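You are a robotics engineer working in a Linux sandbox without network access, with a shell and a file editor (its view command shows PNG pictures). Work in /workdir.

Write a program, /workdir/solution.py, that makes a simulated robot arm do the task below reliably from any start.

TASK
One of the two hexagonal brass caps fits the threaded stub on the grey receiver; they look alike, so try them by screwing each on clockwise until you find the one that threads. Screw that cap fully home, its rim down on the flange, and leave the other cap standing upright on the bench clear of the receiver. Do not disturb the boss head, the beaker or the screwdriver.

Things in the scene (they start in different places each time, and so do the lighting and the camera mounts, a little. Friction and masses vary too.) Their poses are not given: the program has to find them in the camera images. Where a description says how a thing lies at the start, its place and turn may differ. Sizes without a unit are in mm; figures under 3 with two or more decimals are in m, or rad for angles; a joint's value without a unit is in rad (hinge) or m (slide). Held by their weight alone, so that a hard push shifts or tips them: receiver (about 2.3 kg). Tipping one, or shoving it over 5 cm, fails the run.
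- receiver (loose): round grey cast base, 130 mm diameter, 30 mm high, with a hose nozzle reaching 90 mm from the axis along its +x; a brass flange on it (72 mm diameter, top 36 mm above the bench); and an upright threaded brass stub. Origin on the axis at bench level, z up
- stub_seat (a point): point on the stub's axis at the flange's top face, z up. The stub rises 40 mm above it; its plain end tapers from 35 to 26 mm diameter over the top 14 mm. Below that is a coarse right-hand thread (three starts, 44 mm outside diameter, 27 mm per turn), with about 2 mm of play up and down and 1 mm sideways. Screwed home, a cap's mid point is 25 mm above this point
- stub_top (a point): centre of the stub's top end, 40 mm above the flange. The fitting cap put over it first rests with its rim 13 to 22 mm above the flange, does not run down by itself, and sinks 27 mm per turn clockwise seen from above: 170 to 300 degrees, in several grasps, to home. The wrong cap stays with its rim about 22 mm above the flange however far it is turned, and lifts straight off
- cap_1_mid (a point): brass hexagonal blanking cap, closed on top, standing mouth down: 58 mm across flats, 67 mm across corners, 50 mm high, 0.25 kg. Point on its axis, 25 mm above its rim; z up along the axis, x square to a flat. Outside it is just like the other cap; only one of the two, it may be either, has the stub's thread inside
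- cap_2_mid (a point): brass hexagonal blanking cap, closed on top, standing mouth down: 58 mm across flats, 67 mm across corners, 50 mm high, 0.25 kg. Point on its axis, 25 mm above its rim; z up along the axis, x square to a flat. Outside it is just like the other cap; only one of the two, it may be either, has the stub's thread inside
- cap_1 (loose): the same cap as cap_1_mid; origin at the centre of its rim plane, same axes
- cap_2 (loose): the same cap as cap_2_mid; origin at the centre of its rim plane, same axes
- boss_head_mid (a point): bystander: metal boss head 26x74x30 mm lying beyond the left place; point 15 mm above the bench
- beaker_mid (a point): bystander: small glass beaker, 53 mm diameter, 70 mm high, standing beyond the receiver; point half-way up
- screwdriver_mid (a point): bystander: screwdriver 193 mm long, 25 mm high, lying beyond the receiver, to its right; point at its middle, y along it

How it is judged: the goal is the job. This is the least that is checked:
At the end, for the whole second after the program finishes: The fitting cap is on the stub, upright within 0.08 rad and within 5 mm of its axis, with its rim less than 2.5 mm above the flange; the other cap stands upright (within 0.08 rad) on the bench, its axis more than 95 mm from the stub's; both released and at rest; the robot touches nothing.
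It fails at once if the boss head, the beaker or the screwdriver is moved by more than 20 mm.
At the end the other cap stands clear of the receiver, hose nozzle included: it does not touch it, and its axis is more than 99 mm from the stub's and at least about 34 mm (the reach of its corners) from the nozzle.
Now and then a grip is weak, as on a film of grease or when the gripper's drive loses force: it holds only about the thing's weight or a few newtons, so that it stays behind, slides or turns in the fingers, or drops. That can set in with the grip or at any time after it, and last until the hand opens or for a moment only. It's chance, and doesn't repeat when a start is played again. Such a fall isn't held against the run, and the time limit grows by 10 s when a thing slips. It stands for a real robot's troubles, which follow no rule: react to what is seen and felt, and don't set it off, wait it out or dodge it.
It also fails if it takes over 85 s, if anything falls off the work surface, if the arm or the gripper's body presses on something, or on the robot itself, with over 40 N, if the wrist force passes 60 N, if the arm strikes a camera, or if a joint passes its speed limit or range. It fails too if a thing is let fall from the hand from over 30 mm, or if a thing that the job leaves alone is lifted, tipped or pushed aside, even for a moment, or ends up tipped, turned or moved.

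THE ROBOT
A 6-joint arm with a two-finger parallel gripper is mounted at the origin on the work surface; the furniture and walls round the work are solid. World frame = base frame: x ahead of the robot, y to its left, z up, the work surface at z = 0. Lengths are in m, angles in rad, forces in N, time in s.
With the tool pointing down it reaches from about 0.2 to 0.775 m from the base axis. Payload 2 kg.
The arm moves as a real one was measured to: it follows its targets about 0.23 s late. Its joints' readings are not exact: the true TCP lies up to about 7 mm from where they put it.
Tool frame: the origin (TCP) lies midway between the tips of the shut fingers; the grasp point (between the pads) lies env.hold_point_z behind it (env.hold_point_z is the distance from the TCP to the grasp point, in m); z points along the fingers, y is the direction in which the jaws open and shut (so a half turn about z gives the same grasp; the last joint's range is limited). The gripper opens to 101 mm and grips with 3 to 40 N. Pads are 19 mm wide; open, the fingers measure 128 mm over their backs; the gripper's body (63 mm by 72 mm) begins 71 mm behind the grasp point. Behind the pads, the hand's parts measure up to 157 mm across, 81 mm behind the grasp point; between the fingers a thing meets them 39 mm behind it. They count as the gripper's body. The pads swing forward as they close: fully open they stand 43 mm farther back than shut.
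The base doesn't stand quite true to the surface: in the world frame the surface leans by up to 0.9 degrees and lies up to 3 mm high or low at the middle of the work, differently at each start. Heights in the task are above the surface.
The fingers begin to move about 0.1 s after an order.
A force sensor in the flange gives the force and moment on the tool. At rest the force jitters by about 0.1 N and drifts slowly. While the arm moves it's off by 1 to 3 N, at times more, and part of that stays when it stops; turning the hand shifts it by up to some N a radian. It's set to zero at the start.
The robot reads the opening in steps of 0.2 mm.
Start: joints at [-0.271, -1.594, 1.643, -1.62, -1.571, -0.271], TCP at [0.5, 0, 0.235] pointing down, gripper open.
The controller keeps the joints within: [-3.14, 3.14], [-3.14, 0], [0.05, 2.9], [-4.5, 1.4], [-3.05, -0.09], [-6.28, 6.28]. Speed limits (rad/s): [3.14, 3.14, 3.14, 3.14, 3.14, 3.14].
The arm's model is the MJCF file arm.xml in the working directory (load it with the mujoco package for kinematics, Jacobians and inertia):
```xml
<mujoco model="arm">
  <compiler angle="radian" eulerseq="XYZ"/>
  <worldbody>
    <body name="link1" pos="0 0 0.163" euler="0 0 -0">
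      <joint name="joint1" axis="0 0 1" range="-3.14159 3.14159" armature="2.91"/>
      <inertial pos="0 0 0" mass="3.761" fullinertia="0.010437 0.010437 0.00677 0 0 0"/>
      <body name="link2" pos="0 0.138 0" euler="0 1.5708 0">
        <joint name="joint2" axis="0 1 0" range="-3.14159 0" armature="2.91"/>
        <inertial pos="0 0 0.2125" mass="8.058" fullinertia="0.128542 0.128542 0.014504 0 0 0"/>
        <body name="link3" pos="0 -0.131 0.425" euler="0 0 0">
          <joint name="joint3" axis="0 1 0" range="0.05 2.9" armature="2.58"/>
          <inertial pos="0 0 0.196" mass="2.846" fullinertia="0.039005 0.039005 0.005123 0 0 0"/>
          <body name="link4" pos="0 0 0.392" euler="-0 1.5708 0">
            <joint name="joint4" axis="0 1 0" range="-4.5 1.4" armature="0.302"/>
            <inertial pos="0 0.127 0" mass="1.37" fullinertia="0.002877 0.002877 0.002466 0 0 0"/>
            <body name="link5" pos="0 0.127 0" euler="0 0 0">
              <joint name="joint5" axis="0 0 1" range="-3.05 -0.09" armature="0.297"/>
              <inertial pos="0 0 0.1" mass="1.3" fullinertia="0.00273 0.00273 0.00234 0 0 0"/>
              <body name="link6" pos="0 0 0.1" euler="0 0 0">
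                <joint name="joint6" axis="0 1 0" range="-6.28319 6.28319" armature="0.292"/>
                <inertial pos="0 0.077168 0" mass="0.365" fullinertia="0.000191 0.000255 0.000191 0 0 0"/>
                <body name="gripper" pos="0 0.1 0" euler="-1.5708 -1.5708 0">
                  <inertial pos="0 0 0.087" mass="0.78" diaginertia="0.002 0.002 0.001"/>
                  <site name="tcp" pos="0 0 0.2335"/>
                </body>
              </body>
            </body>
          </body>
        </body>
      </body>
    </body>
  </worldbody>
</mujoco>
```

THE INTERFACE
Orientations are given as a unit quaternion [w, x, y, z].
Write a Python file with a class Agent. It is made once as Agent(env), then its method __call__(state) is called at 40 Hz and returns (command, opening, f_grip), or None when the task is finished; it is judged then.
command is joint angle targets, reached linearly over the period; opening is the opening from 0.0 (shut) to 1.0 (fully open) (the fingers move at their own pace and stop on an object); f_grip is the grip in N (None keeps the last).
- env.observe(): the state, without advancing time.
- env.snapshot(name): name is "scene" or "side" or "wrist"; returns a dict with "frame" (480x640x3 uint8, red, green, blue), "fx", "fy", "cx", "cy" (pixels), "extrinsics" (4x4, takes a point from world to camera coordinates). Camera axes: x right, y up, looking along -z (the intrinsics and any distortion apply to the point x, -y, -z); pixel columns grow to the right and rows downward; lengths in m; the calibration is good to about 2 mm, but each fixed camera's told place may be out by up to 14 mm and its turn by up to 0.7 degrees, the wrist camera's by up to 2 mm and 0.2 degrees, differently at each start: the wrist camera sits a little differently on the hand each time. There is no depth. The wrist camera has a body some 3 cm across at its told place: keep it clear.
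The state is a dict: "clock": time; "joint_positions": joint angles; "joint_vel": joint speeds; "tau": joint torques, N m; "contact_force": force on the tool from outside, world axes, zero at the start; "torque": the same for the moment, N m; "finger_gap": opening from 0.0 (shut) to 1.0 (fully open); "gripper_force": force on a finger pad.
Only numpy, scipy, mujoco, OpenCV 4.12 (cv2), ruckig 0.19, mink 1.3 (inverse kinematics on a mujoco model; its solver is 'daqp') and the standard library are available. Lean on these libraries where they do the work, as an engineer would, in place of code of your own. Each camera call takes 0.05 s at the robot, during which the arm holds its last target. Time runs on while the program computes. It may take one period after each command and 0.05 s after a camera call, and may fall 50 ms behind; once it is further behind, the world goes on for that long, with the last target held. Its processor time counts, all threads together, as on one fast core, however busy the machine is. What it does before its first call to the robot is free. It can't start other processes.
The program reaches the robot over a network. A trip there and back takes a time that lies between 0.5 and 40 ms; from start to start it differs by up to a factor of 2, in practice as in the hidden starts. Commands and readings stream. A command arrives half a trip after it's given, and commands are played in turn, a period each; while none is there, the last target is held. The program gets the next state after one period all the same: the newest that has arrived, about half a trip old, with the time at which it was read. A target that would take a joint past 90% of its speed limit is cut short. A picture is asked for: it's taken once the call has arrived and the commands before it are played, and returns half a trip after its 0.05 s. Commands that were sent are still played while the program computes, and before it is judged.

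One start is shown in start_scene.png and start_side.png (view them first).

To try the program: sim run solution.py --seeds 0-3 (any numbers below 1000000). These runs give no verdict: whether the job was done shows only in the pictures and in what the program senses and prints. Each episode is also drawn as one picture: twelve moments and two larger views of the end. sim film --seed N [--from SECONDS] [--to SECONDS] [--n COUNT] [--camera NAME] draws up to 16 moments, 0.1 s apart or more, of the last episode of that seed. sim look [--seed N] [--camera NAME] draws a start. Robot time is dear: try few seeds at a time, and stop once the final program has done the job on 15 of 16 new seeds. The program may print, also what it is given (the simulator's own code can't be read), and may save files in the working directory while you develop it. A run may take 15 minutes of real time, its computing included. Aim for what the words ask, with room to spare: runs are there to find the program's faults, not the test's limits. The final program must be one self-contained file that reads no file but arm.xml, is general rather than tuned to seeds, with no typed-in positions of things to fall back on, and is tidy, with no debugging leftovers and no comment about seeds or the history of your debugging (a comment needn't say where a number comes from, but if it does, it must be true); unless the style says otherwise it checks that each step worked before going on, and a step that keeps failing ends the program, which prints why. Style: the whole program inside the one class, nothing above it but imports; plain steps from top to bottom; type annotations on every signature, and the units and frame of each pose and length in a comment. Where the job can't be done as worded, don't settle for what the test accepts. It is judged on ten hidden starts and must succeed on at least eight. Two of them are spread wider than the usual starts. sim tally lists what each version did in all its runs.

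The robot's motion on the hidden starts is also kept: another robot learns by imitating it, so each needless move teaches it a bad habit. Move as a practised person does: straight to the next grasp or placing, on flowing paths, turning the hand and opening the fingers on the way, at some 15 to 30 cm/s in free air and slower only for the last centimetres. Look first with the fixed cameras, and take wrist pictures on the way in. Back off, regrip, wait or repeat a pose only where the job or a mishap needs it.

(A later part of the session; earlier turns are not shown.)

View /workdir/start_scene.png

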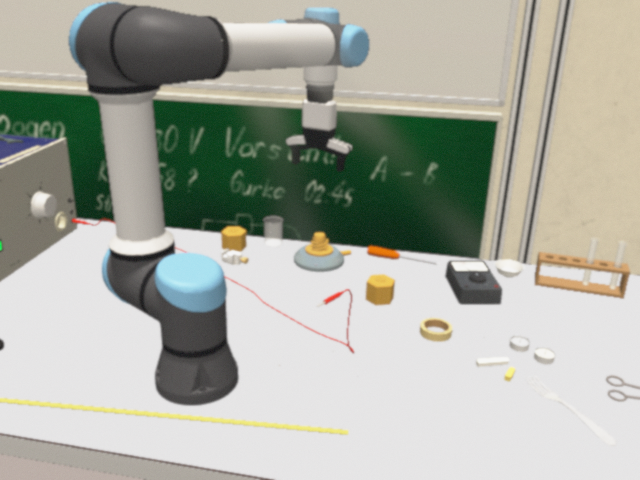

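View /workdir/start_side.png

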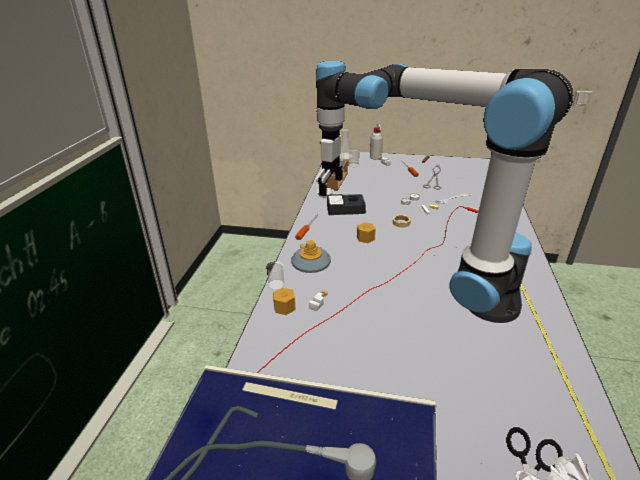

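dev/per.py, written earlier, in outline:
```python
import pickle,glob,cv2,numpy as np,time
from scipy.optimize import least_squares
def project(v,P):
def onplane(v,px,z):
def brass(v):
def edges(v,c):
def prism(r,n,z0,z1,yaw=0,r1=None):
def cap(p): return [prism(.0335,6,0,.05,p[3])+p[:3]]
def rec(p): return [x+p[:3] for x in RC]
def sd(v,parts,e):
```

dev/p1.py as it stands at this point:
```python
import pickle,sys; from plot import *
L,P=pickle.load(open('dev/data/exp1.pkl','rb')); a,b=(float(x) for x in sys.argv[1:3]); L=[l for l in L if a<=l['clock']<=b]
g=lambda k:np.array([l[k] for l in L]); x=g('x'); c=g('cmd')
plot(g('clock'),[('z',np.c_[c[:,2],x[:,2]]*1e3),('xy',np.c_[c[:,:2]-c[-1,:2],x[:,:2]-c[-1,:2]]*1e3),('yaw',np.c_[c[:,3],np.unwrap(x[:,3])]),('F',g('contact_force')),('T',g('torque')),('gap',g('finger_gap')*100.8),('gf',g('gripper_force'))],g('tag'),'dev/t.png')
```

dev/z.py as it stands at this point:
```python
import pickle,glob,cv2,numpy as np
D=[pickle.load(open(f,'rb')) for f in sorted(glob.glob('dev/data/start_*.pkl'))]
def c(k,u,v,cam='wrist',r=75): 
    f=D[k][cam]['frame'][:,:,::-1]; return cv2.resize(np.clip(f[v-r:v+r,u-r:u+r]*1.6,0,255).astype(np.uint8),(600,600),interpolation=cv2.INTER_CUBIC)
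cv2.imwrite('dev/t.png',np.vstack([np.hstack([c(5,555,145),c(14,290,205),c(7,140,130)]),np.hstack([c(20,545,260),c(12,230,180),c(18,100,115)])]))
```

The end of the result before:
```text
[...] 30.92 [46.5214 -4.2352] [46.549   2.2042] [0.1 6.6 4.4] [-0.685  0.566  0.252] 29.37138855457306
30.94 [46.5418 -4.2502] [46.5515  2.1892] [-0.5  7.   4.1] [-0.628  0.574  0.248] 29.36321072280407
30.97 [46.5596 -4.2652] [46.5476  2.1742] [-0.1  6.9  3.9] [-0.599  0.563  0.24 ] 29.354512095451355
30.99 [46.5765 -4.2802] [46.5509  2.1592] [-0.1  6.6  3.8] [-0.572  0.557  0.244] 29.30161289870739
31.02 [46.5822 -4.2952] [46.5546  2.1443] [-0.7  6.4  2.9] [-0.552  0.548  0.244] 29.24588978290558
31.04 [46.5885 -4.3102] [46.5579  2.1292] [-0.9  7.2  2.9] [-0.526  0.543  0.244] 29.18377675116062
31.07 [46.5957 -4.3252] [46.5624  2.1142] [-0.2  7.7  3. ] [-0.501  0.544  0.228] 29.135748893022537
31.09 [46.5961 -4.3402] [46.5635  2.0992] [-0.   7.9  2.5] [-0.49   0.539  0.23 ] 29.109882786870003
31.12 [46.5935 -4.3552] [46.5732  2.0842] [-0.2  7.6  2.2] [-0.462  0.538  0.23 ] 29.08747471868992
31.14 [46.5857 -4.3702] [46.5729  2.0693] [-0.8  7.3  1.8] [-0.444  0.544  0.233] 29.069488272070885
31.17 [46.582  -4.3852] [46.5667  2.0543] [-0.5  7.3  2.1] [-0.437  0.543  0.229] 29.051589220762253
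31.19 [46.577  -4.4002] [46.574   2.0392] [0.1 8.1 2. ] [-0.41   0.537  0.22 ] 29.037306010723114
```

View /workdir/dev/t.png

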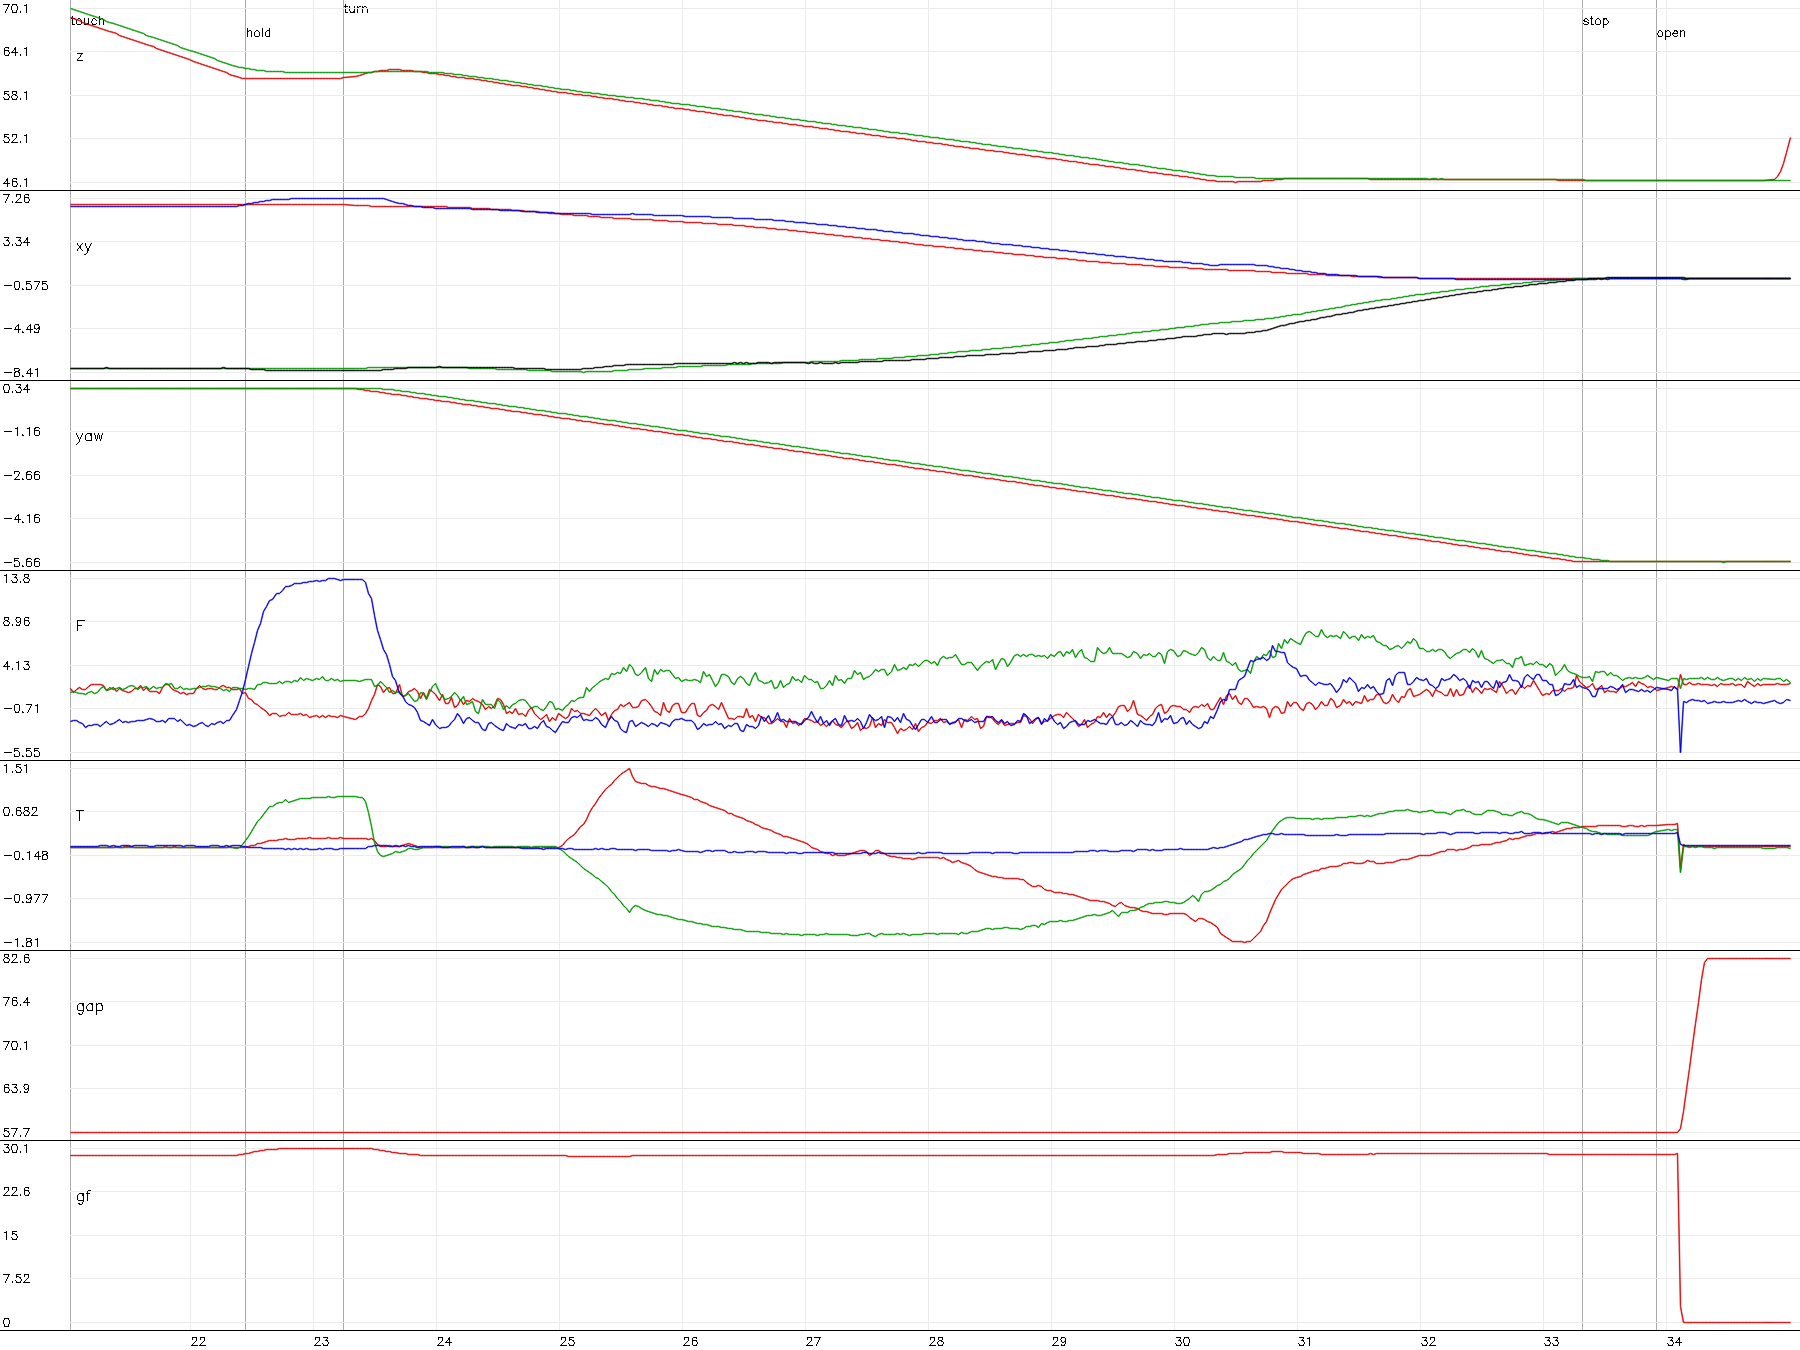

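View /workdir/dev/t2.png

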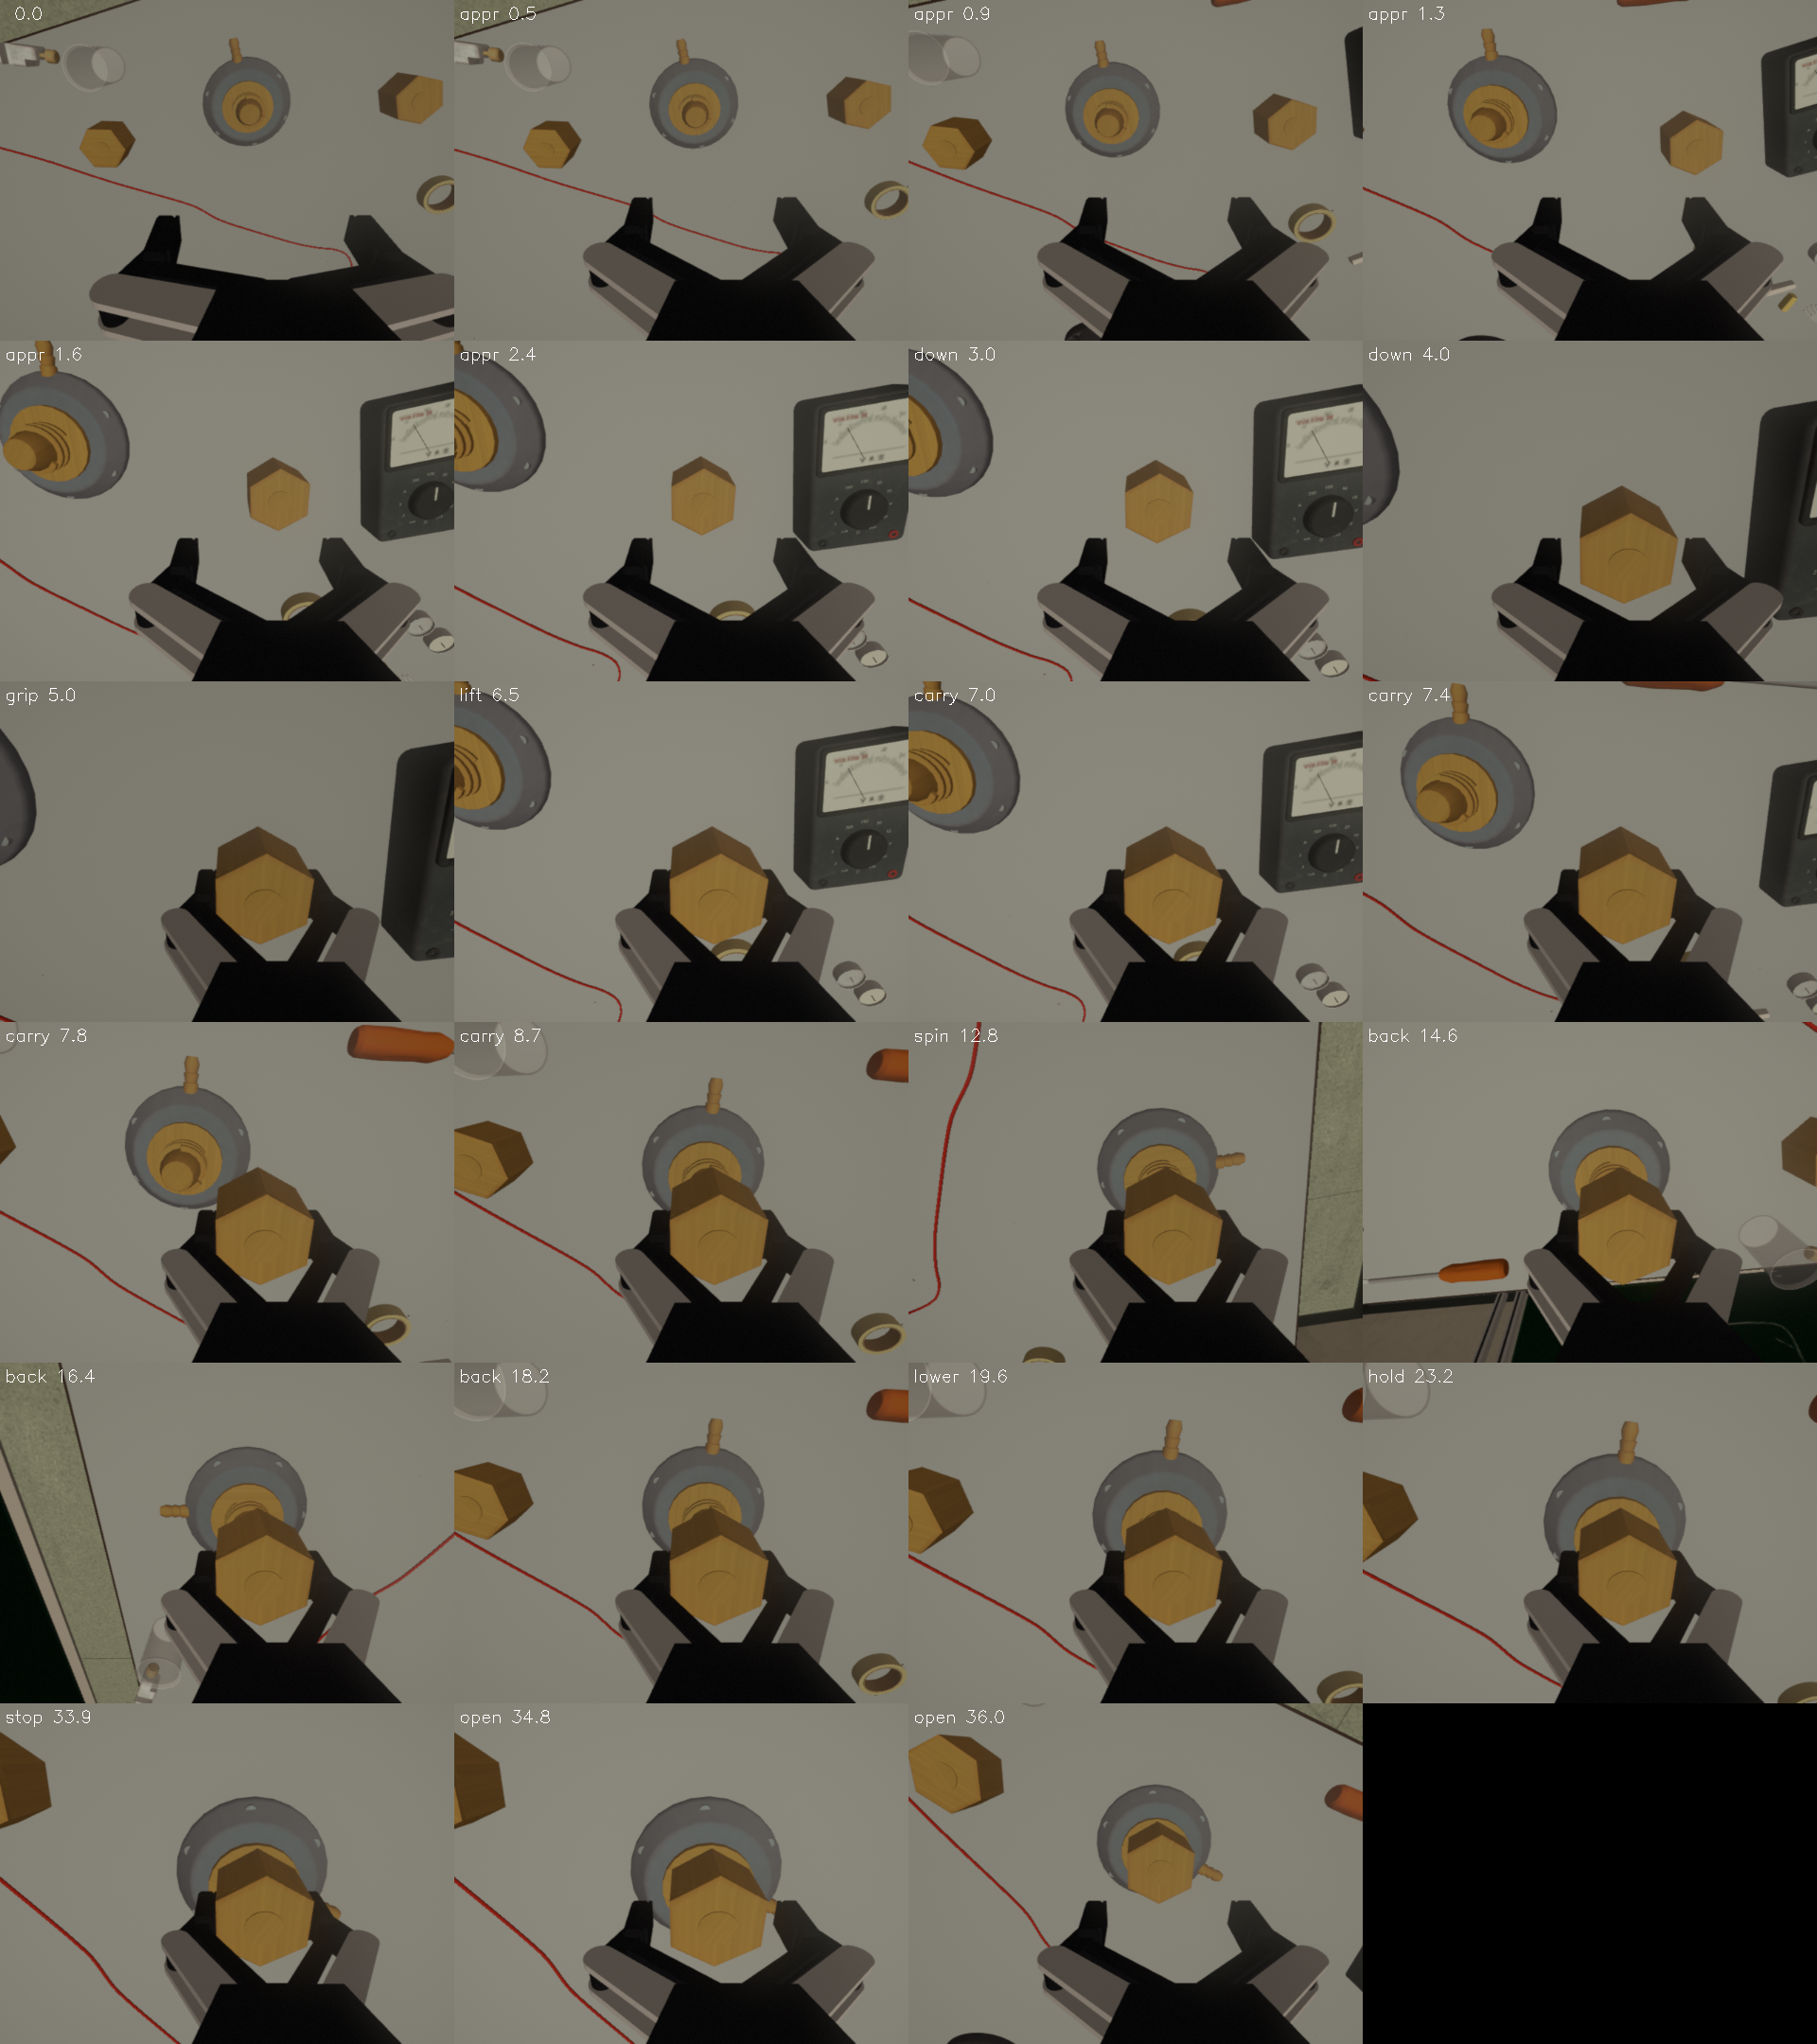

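```bash
cd /workdir; cat > dev/a2.py <<'E'
import pickle,sys; from per import *
import per
L,P=pickle.load(open('dev/data/exp1.pkl','rb'))
def blob(v,g):
    cs,_=cv2.findContours(brass(v),cv2.RETR_EXTERNAL,cv2.CHAIN_APPROX_NONE); px=project(v,np.r_[g[:2],g[2]+.035])
    return edges(v,max(cs,key=lambda c:cv2.pointPolygonTest(c,tuple(px),True)))
C=np.array([ 0.5311, -0.2343, -0.0008,  0.8634]); R=np.array([ 0.5196,-0.0063,-0.0001])
for i in range(9): print('cap',i,fit(P[i],blob(P[i],C),cap,C))
for i in (0,1,2,3,4,11,12): print('rec',i,fit(P[i],blob(P[i],R),rec,R))
for ids in ([0,1,2,3,4,5,6,7],[0,5,7],[5,7]):
  E=[(P[i],blob(P[i],C)) for i in ids]
  r=least_squares(lambda p:np.concatenate([sd(v,[prism(p[4],6,0,p[5],p[3])+p[:3]],e)-p[6] for v,e in E]),np.r_[C,.0335,.05,0],loss='soft_l1',f_scale=.5,x_scale='jac'); print(r.x,np.median(abs(r.fun)))
D=[pickle.load(open(f,'rb')) for f in sorted(glob.glob('dev/data/start_*.pkl'))]
v=P[7]; e=blob(v,C); p=fit(v,e,cap,C)[0]; r=sd(v,cap(p),e)
out=[]
for v in (P[0],P[7]):
  e=blob(v,C); p=fit(v,e,cap,C)[0]; r=sd(v,cap(p),e); c=e.mean(0).astype(int)-[90,90]; c[0]=min(c[0],460)
  im=cv2.resize(v['frame'][c[1]:c[1]+180,c[0]:c[0]+180,::-1],None,fx=5,fy=5,interpolation=cv2.INTER_NEAREST)
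  for q,x in zip(e,r): cv2.circle(im,tuple(((q-c+.5)*5).astype(int)),1+int(abs(x)*5),(0,0,255) if x>0 else (255,0,0),-1)
  out.append(im)
cv2.imwrite('dev/t.png',np.hstack(out))
E
python dev/a2.py
```

View /workdir/dev/t.png

```text
cap 0 (array([ 0.5319, -0.2373, -0.0027,  0.8568]), np.float64(1.0), np.float64(0.38430958966898743))
cap 1 (array([ 0.5318, -0.237 , -0.0024,  0.859 ]), np.float64(1.0), np.float64(0.40378825399284324))
cap 2 (array([ 0.5313, -0.2369, -0.0028,  0.8794]), np.float64(1.0), np.float64(0.26176526072365647))
cap 3 (array([ 0.5311, -0.2358, -0.0019,  0.8718]), np.float64(1.0), np.float64(0.18093676674686776))
cap 4 (array([ 0.5311, -0.2347, -0.0011,  0.8573]), np.float64(0.9852941176470589), np.float64(0.1884452348642185))
cap 5 (array([ 0.5311, -0.2343, -0.0008,  0.8634]), np.float64(0.9931972789115646), np.float64(0.2814476587728336))
cap 6 (array([ 0.5311, -0.2341, -0.0008,  0.8632]), np.float64(0.9870967741935484), np.float64(0.2868952925145436))
cap 7 (array([ 0.5314, -0.234 , -0.0002,  0.8674]), np.float64(0.8733333333333333), np.float64(0.42432967622111833))
cap 8 (array([ 0.5309, -0.2339, -0.0007,  0.874 ]), np.float64(0.8289473684210527), np.float64(0.5520359560913022))
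rec 0 (array([ 0.5196, -0.0063, -0.0001]), np.float64(1.0), np.float64(0.12588540173919682))
rec 1 (array([ 0.5194, -0.0063, -0.0002]), np.float64(1.0), np.float64(0.12833961630336432))
rec 2 (array([ 0.5191, -0.0059, -0.0005]), np.float64(1.0), np.float64(0.14158508302858763))
rec 3 (array([ 0.5184, -0.0047, -0.0018]), np.float64(1.0), np.float64(0.22602536660804873))
rec 4 (array([ 0.5191, -0.0052, -0.0001]), np.float64(0.9085365853658537), np.float64(0.2516637322428288))
rec 11 (array([ 0.5188, -0.005 , -0.0004]), np.float64(0.9695121951219512), np.float64(0.3392687585985783))
rec 12 (array([ 0.5189, -0.0059,  0.0001]), np.float64(1.0), np.float64(0.20333638701232815))
[ 0.5326 -0.2334  0.0057  0.8591  0.0331  0.0459  0.4332] 0.1880917872215479
[ 0.5328 -0.2333  0.0057  0.859   0.0331  0.0458  0.494 ] 0.2269965942077386
[ 0.5312 -0.2342  0.0014  0.8595  0.0345  0.0475 -0.959 ] 0.11832222033485573
```

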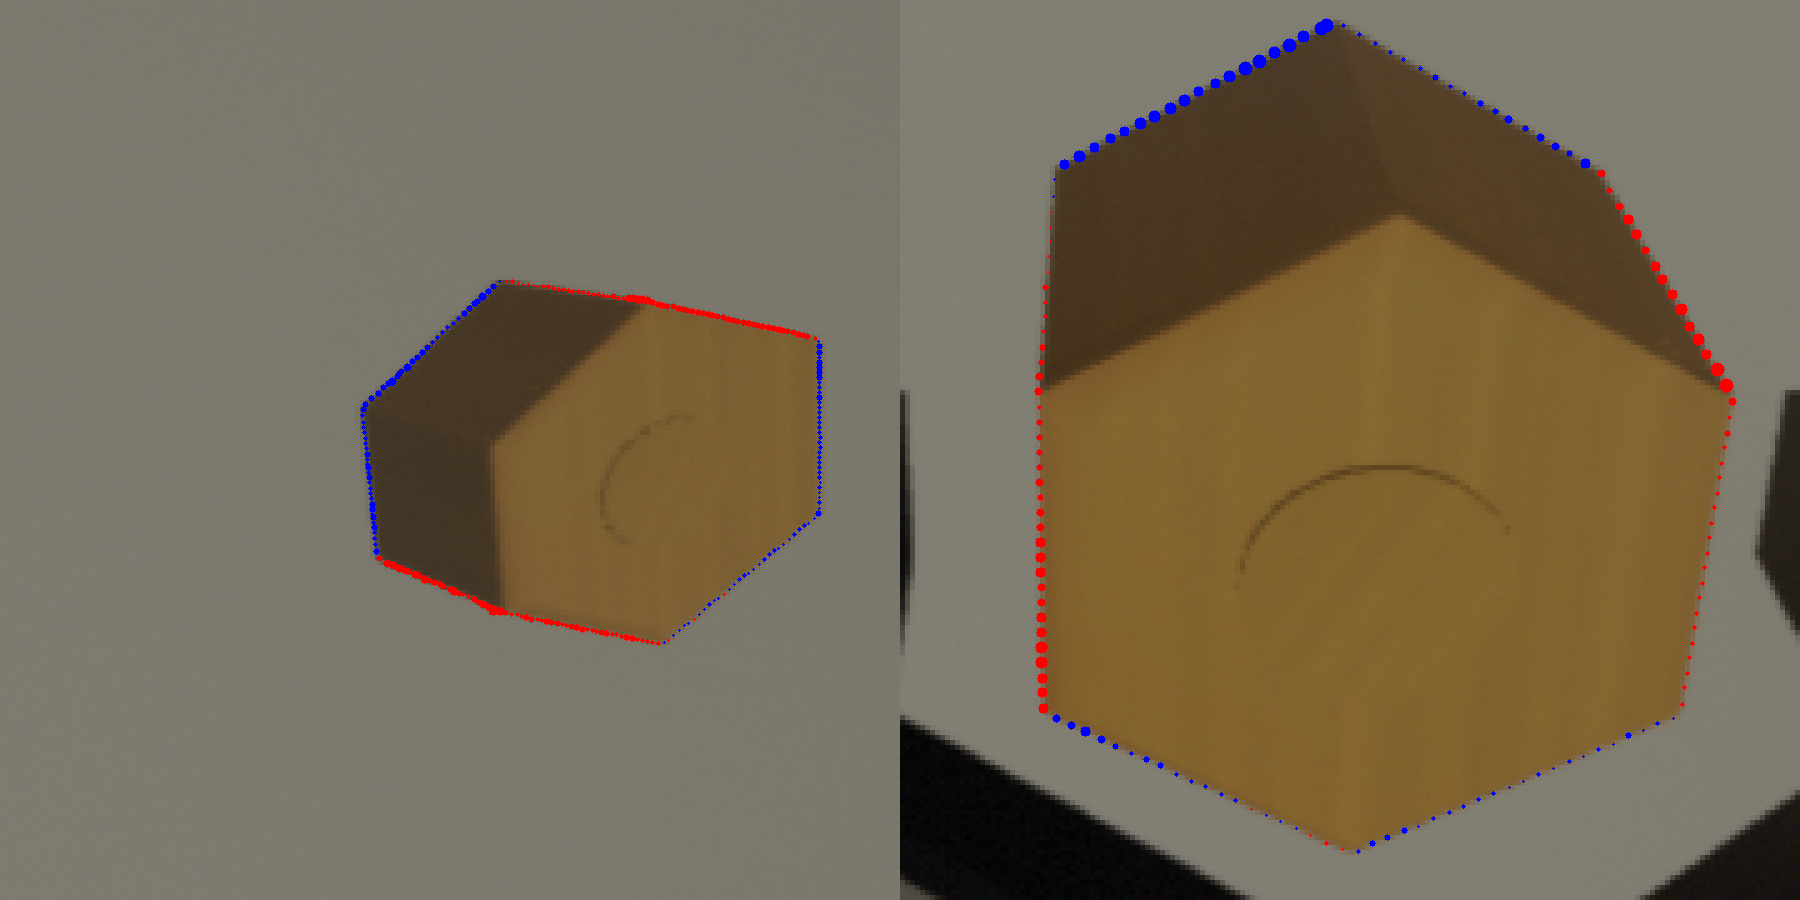

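```bash
cd /workdir; cat > dev/a3.py <<'E'
import pickle,sys; from per import *
L,P=pickle.load(open('dev/data/exp1.pkl','rb'))
D=[pickle.load(open(f,'rb')) for f in sorted(glob.glob('dev/data/start_*.pkl'))]
H=[];T=[];dist=[]
for v in [x['wrist'] for x in D]+P[3:8]+P[11:13]:
    cs,_=cv2.findContours(brass(v),cv2.RETR_EXTERNAL,cv2.CHAIN_APPROX_NONE)
    for c in cs:
        if cv2.contourArea(c)<1200: continue
        e=edges(v,c); m=cv2.moments(c); g=onplane(v,(m['m10']/m['m00'],m['m01']/m['m00']),.03)
        y=min(np.arange(6)*np.pi/18,key=lambda y:np.abs(sd(v,cap(np.r_[g[:2],0,y]),e)).mean())
        a=fit(v,e,cap,np.r_[g[:2],0,y]); b=fit(v,e,rec,np.r_[g[:2],0])
        if a[1]>.85:
            r=least_squares(lambda p:sd(v,[prism(.0335,6,0,p[4],p[3])+p[:3]],e),np.r_[a[0],.05],loss='soft_l1',f_scale=.5,x_scale='jac'); H.append((r.x[4],r.x[2],np.median(abs(r.fun))))
        if b[1]>.85:
            r=least_squares(lambda p:sd(v,[prism(.036,32,p[3],.036)+p[:3]]+rec(p)[1:],e),np.r_[b[0],.03],loss='soft_l1',f_scale=.5,x_scale='jac'); T.append((r.x[3],r.x[2],np.median(abs(r.fun))))
print(np.percentile(H,[10,50,90],axis=0),np.array(H)[-5:]); print(np.percentile(T,[10,50,90],axis=0),np.array(T)[-4:])
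# clutter
out=[]
for k in (2,5,7,9,12,18,20,21,23):
    v=D[k]['wrist']; t=time.time()
    f=cv2.GaussianBlur(v['frame'],(5,5),0)
    g=cv2.morphologyEx(f,cv2.MORPH_GRADIENT,np.ones((3,3),np.uint8)).max(2)
    h=cv2.cvtColor(f,cv2.COLOR_RGB2HSV)
    bench=np.median(f[::8,::8].reshape(-1,3),0)
    m=((g>5)|(cv2.absdiff(f,np.r_[bench,0]).max(2)>.12*bench.max())).astype(np.uint8)
    m=cv2.morphologyEx(m,cv2.MORPH_CLOSE,np.ones((5,5),np.uint8))
    print(time.time()-t)
    im=v['frame'][:,:,::-1].copy(); im[m>0,2]=255; out.append(im)
cv2.imwrite('dev/t.png',np.vstack([np.hstack(out[i:i+3]) for i in (0,3,6)]))
E
python dev/a3.py
```

View /workdir/dev/t.png

```text
[[ 0.0459 -0.0002  0.0595]
 [ 0.0469  0.004   0.0878]
 [ 0.0473  0.008   0.1466]] [[0.0465 0.0044 0.072 ]
 [0.0457 0.0052 0.0728]
 [0.0454 0.0054 0.0915]
 [0.0457 0.0051 0.084 ]
 [0.0464 0.0043 0.0976]]
[[ 0.0299 -0.0016  0.086 ]
 [ 0.0336  0.0009  0.1002]
 [ 0.0362  0.0038  0.1636]] [[ 0.0299  0.0012  0.1735]
 [ 0.0301  0.0018  0.1625]
 [ 0.0297 -0.0006  0.33  ]
 [ 0.0327  0.0011  0.1372]]
0.02050495147705078
0.018268823623657227
0.019237518310546875
0.02064061164855957
0.020228862762451172
0.01934981346130371
0.019251346588134766
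0.019757986068725586
0.020685195922851562
```

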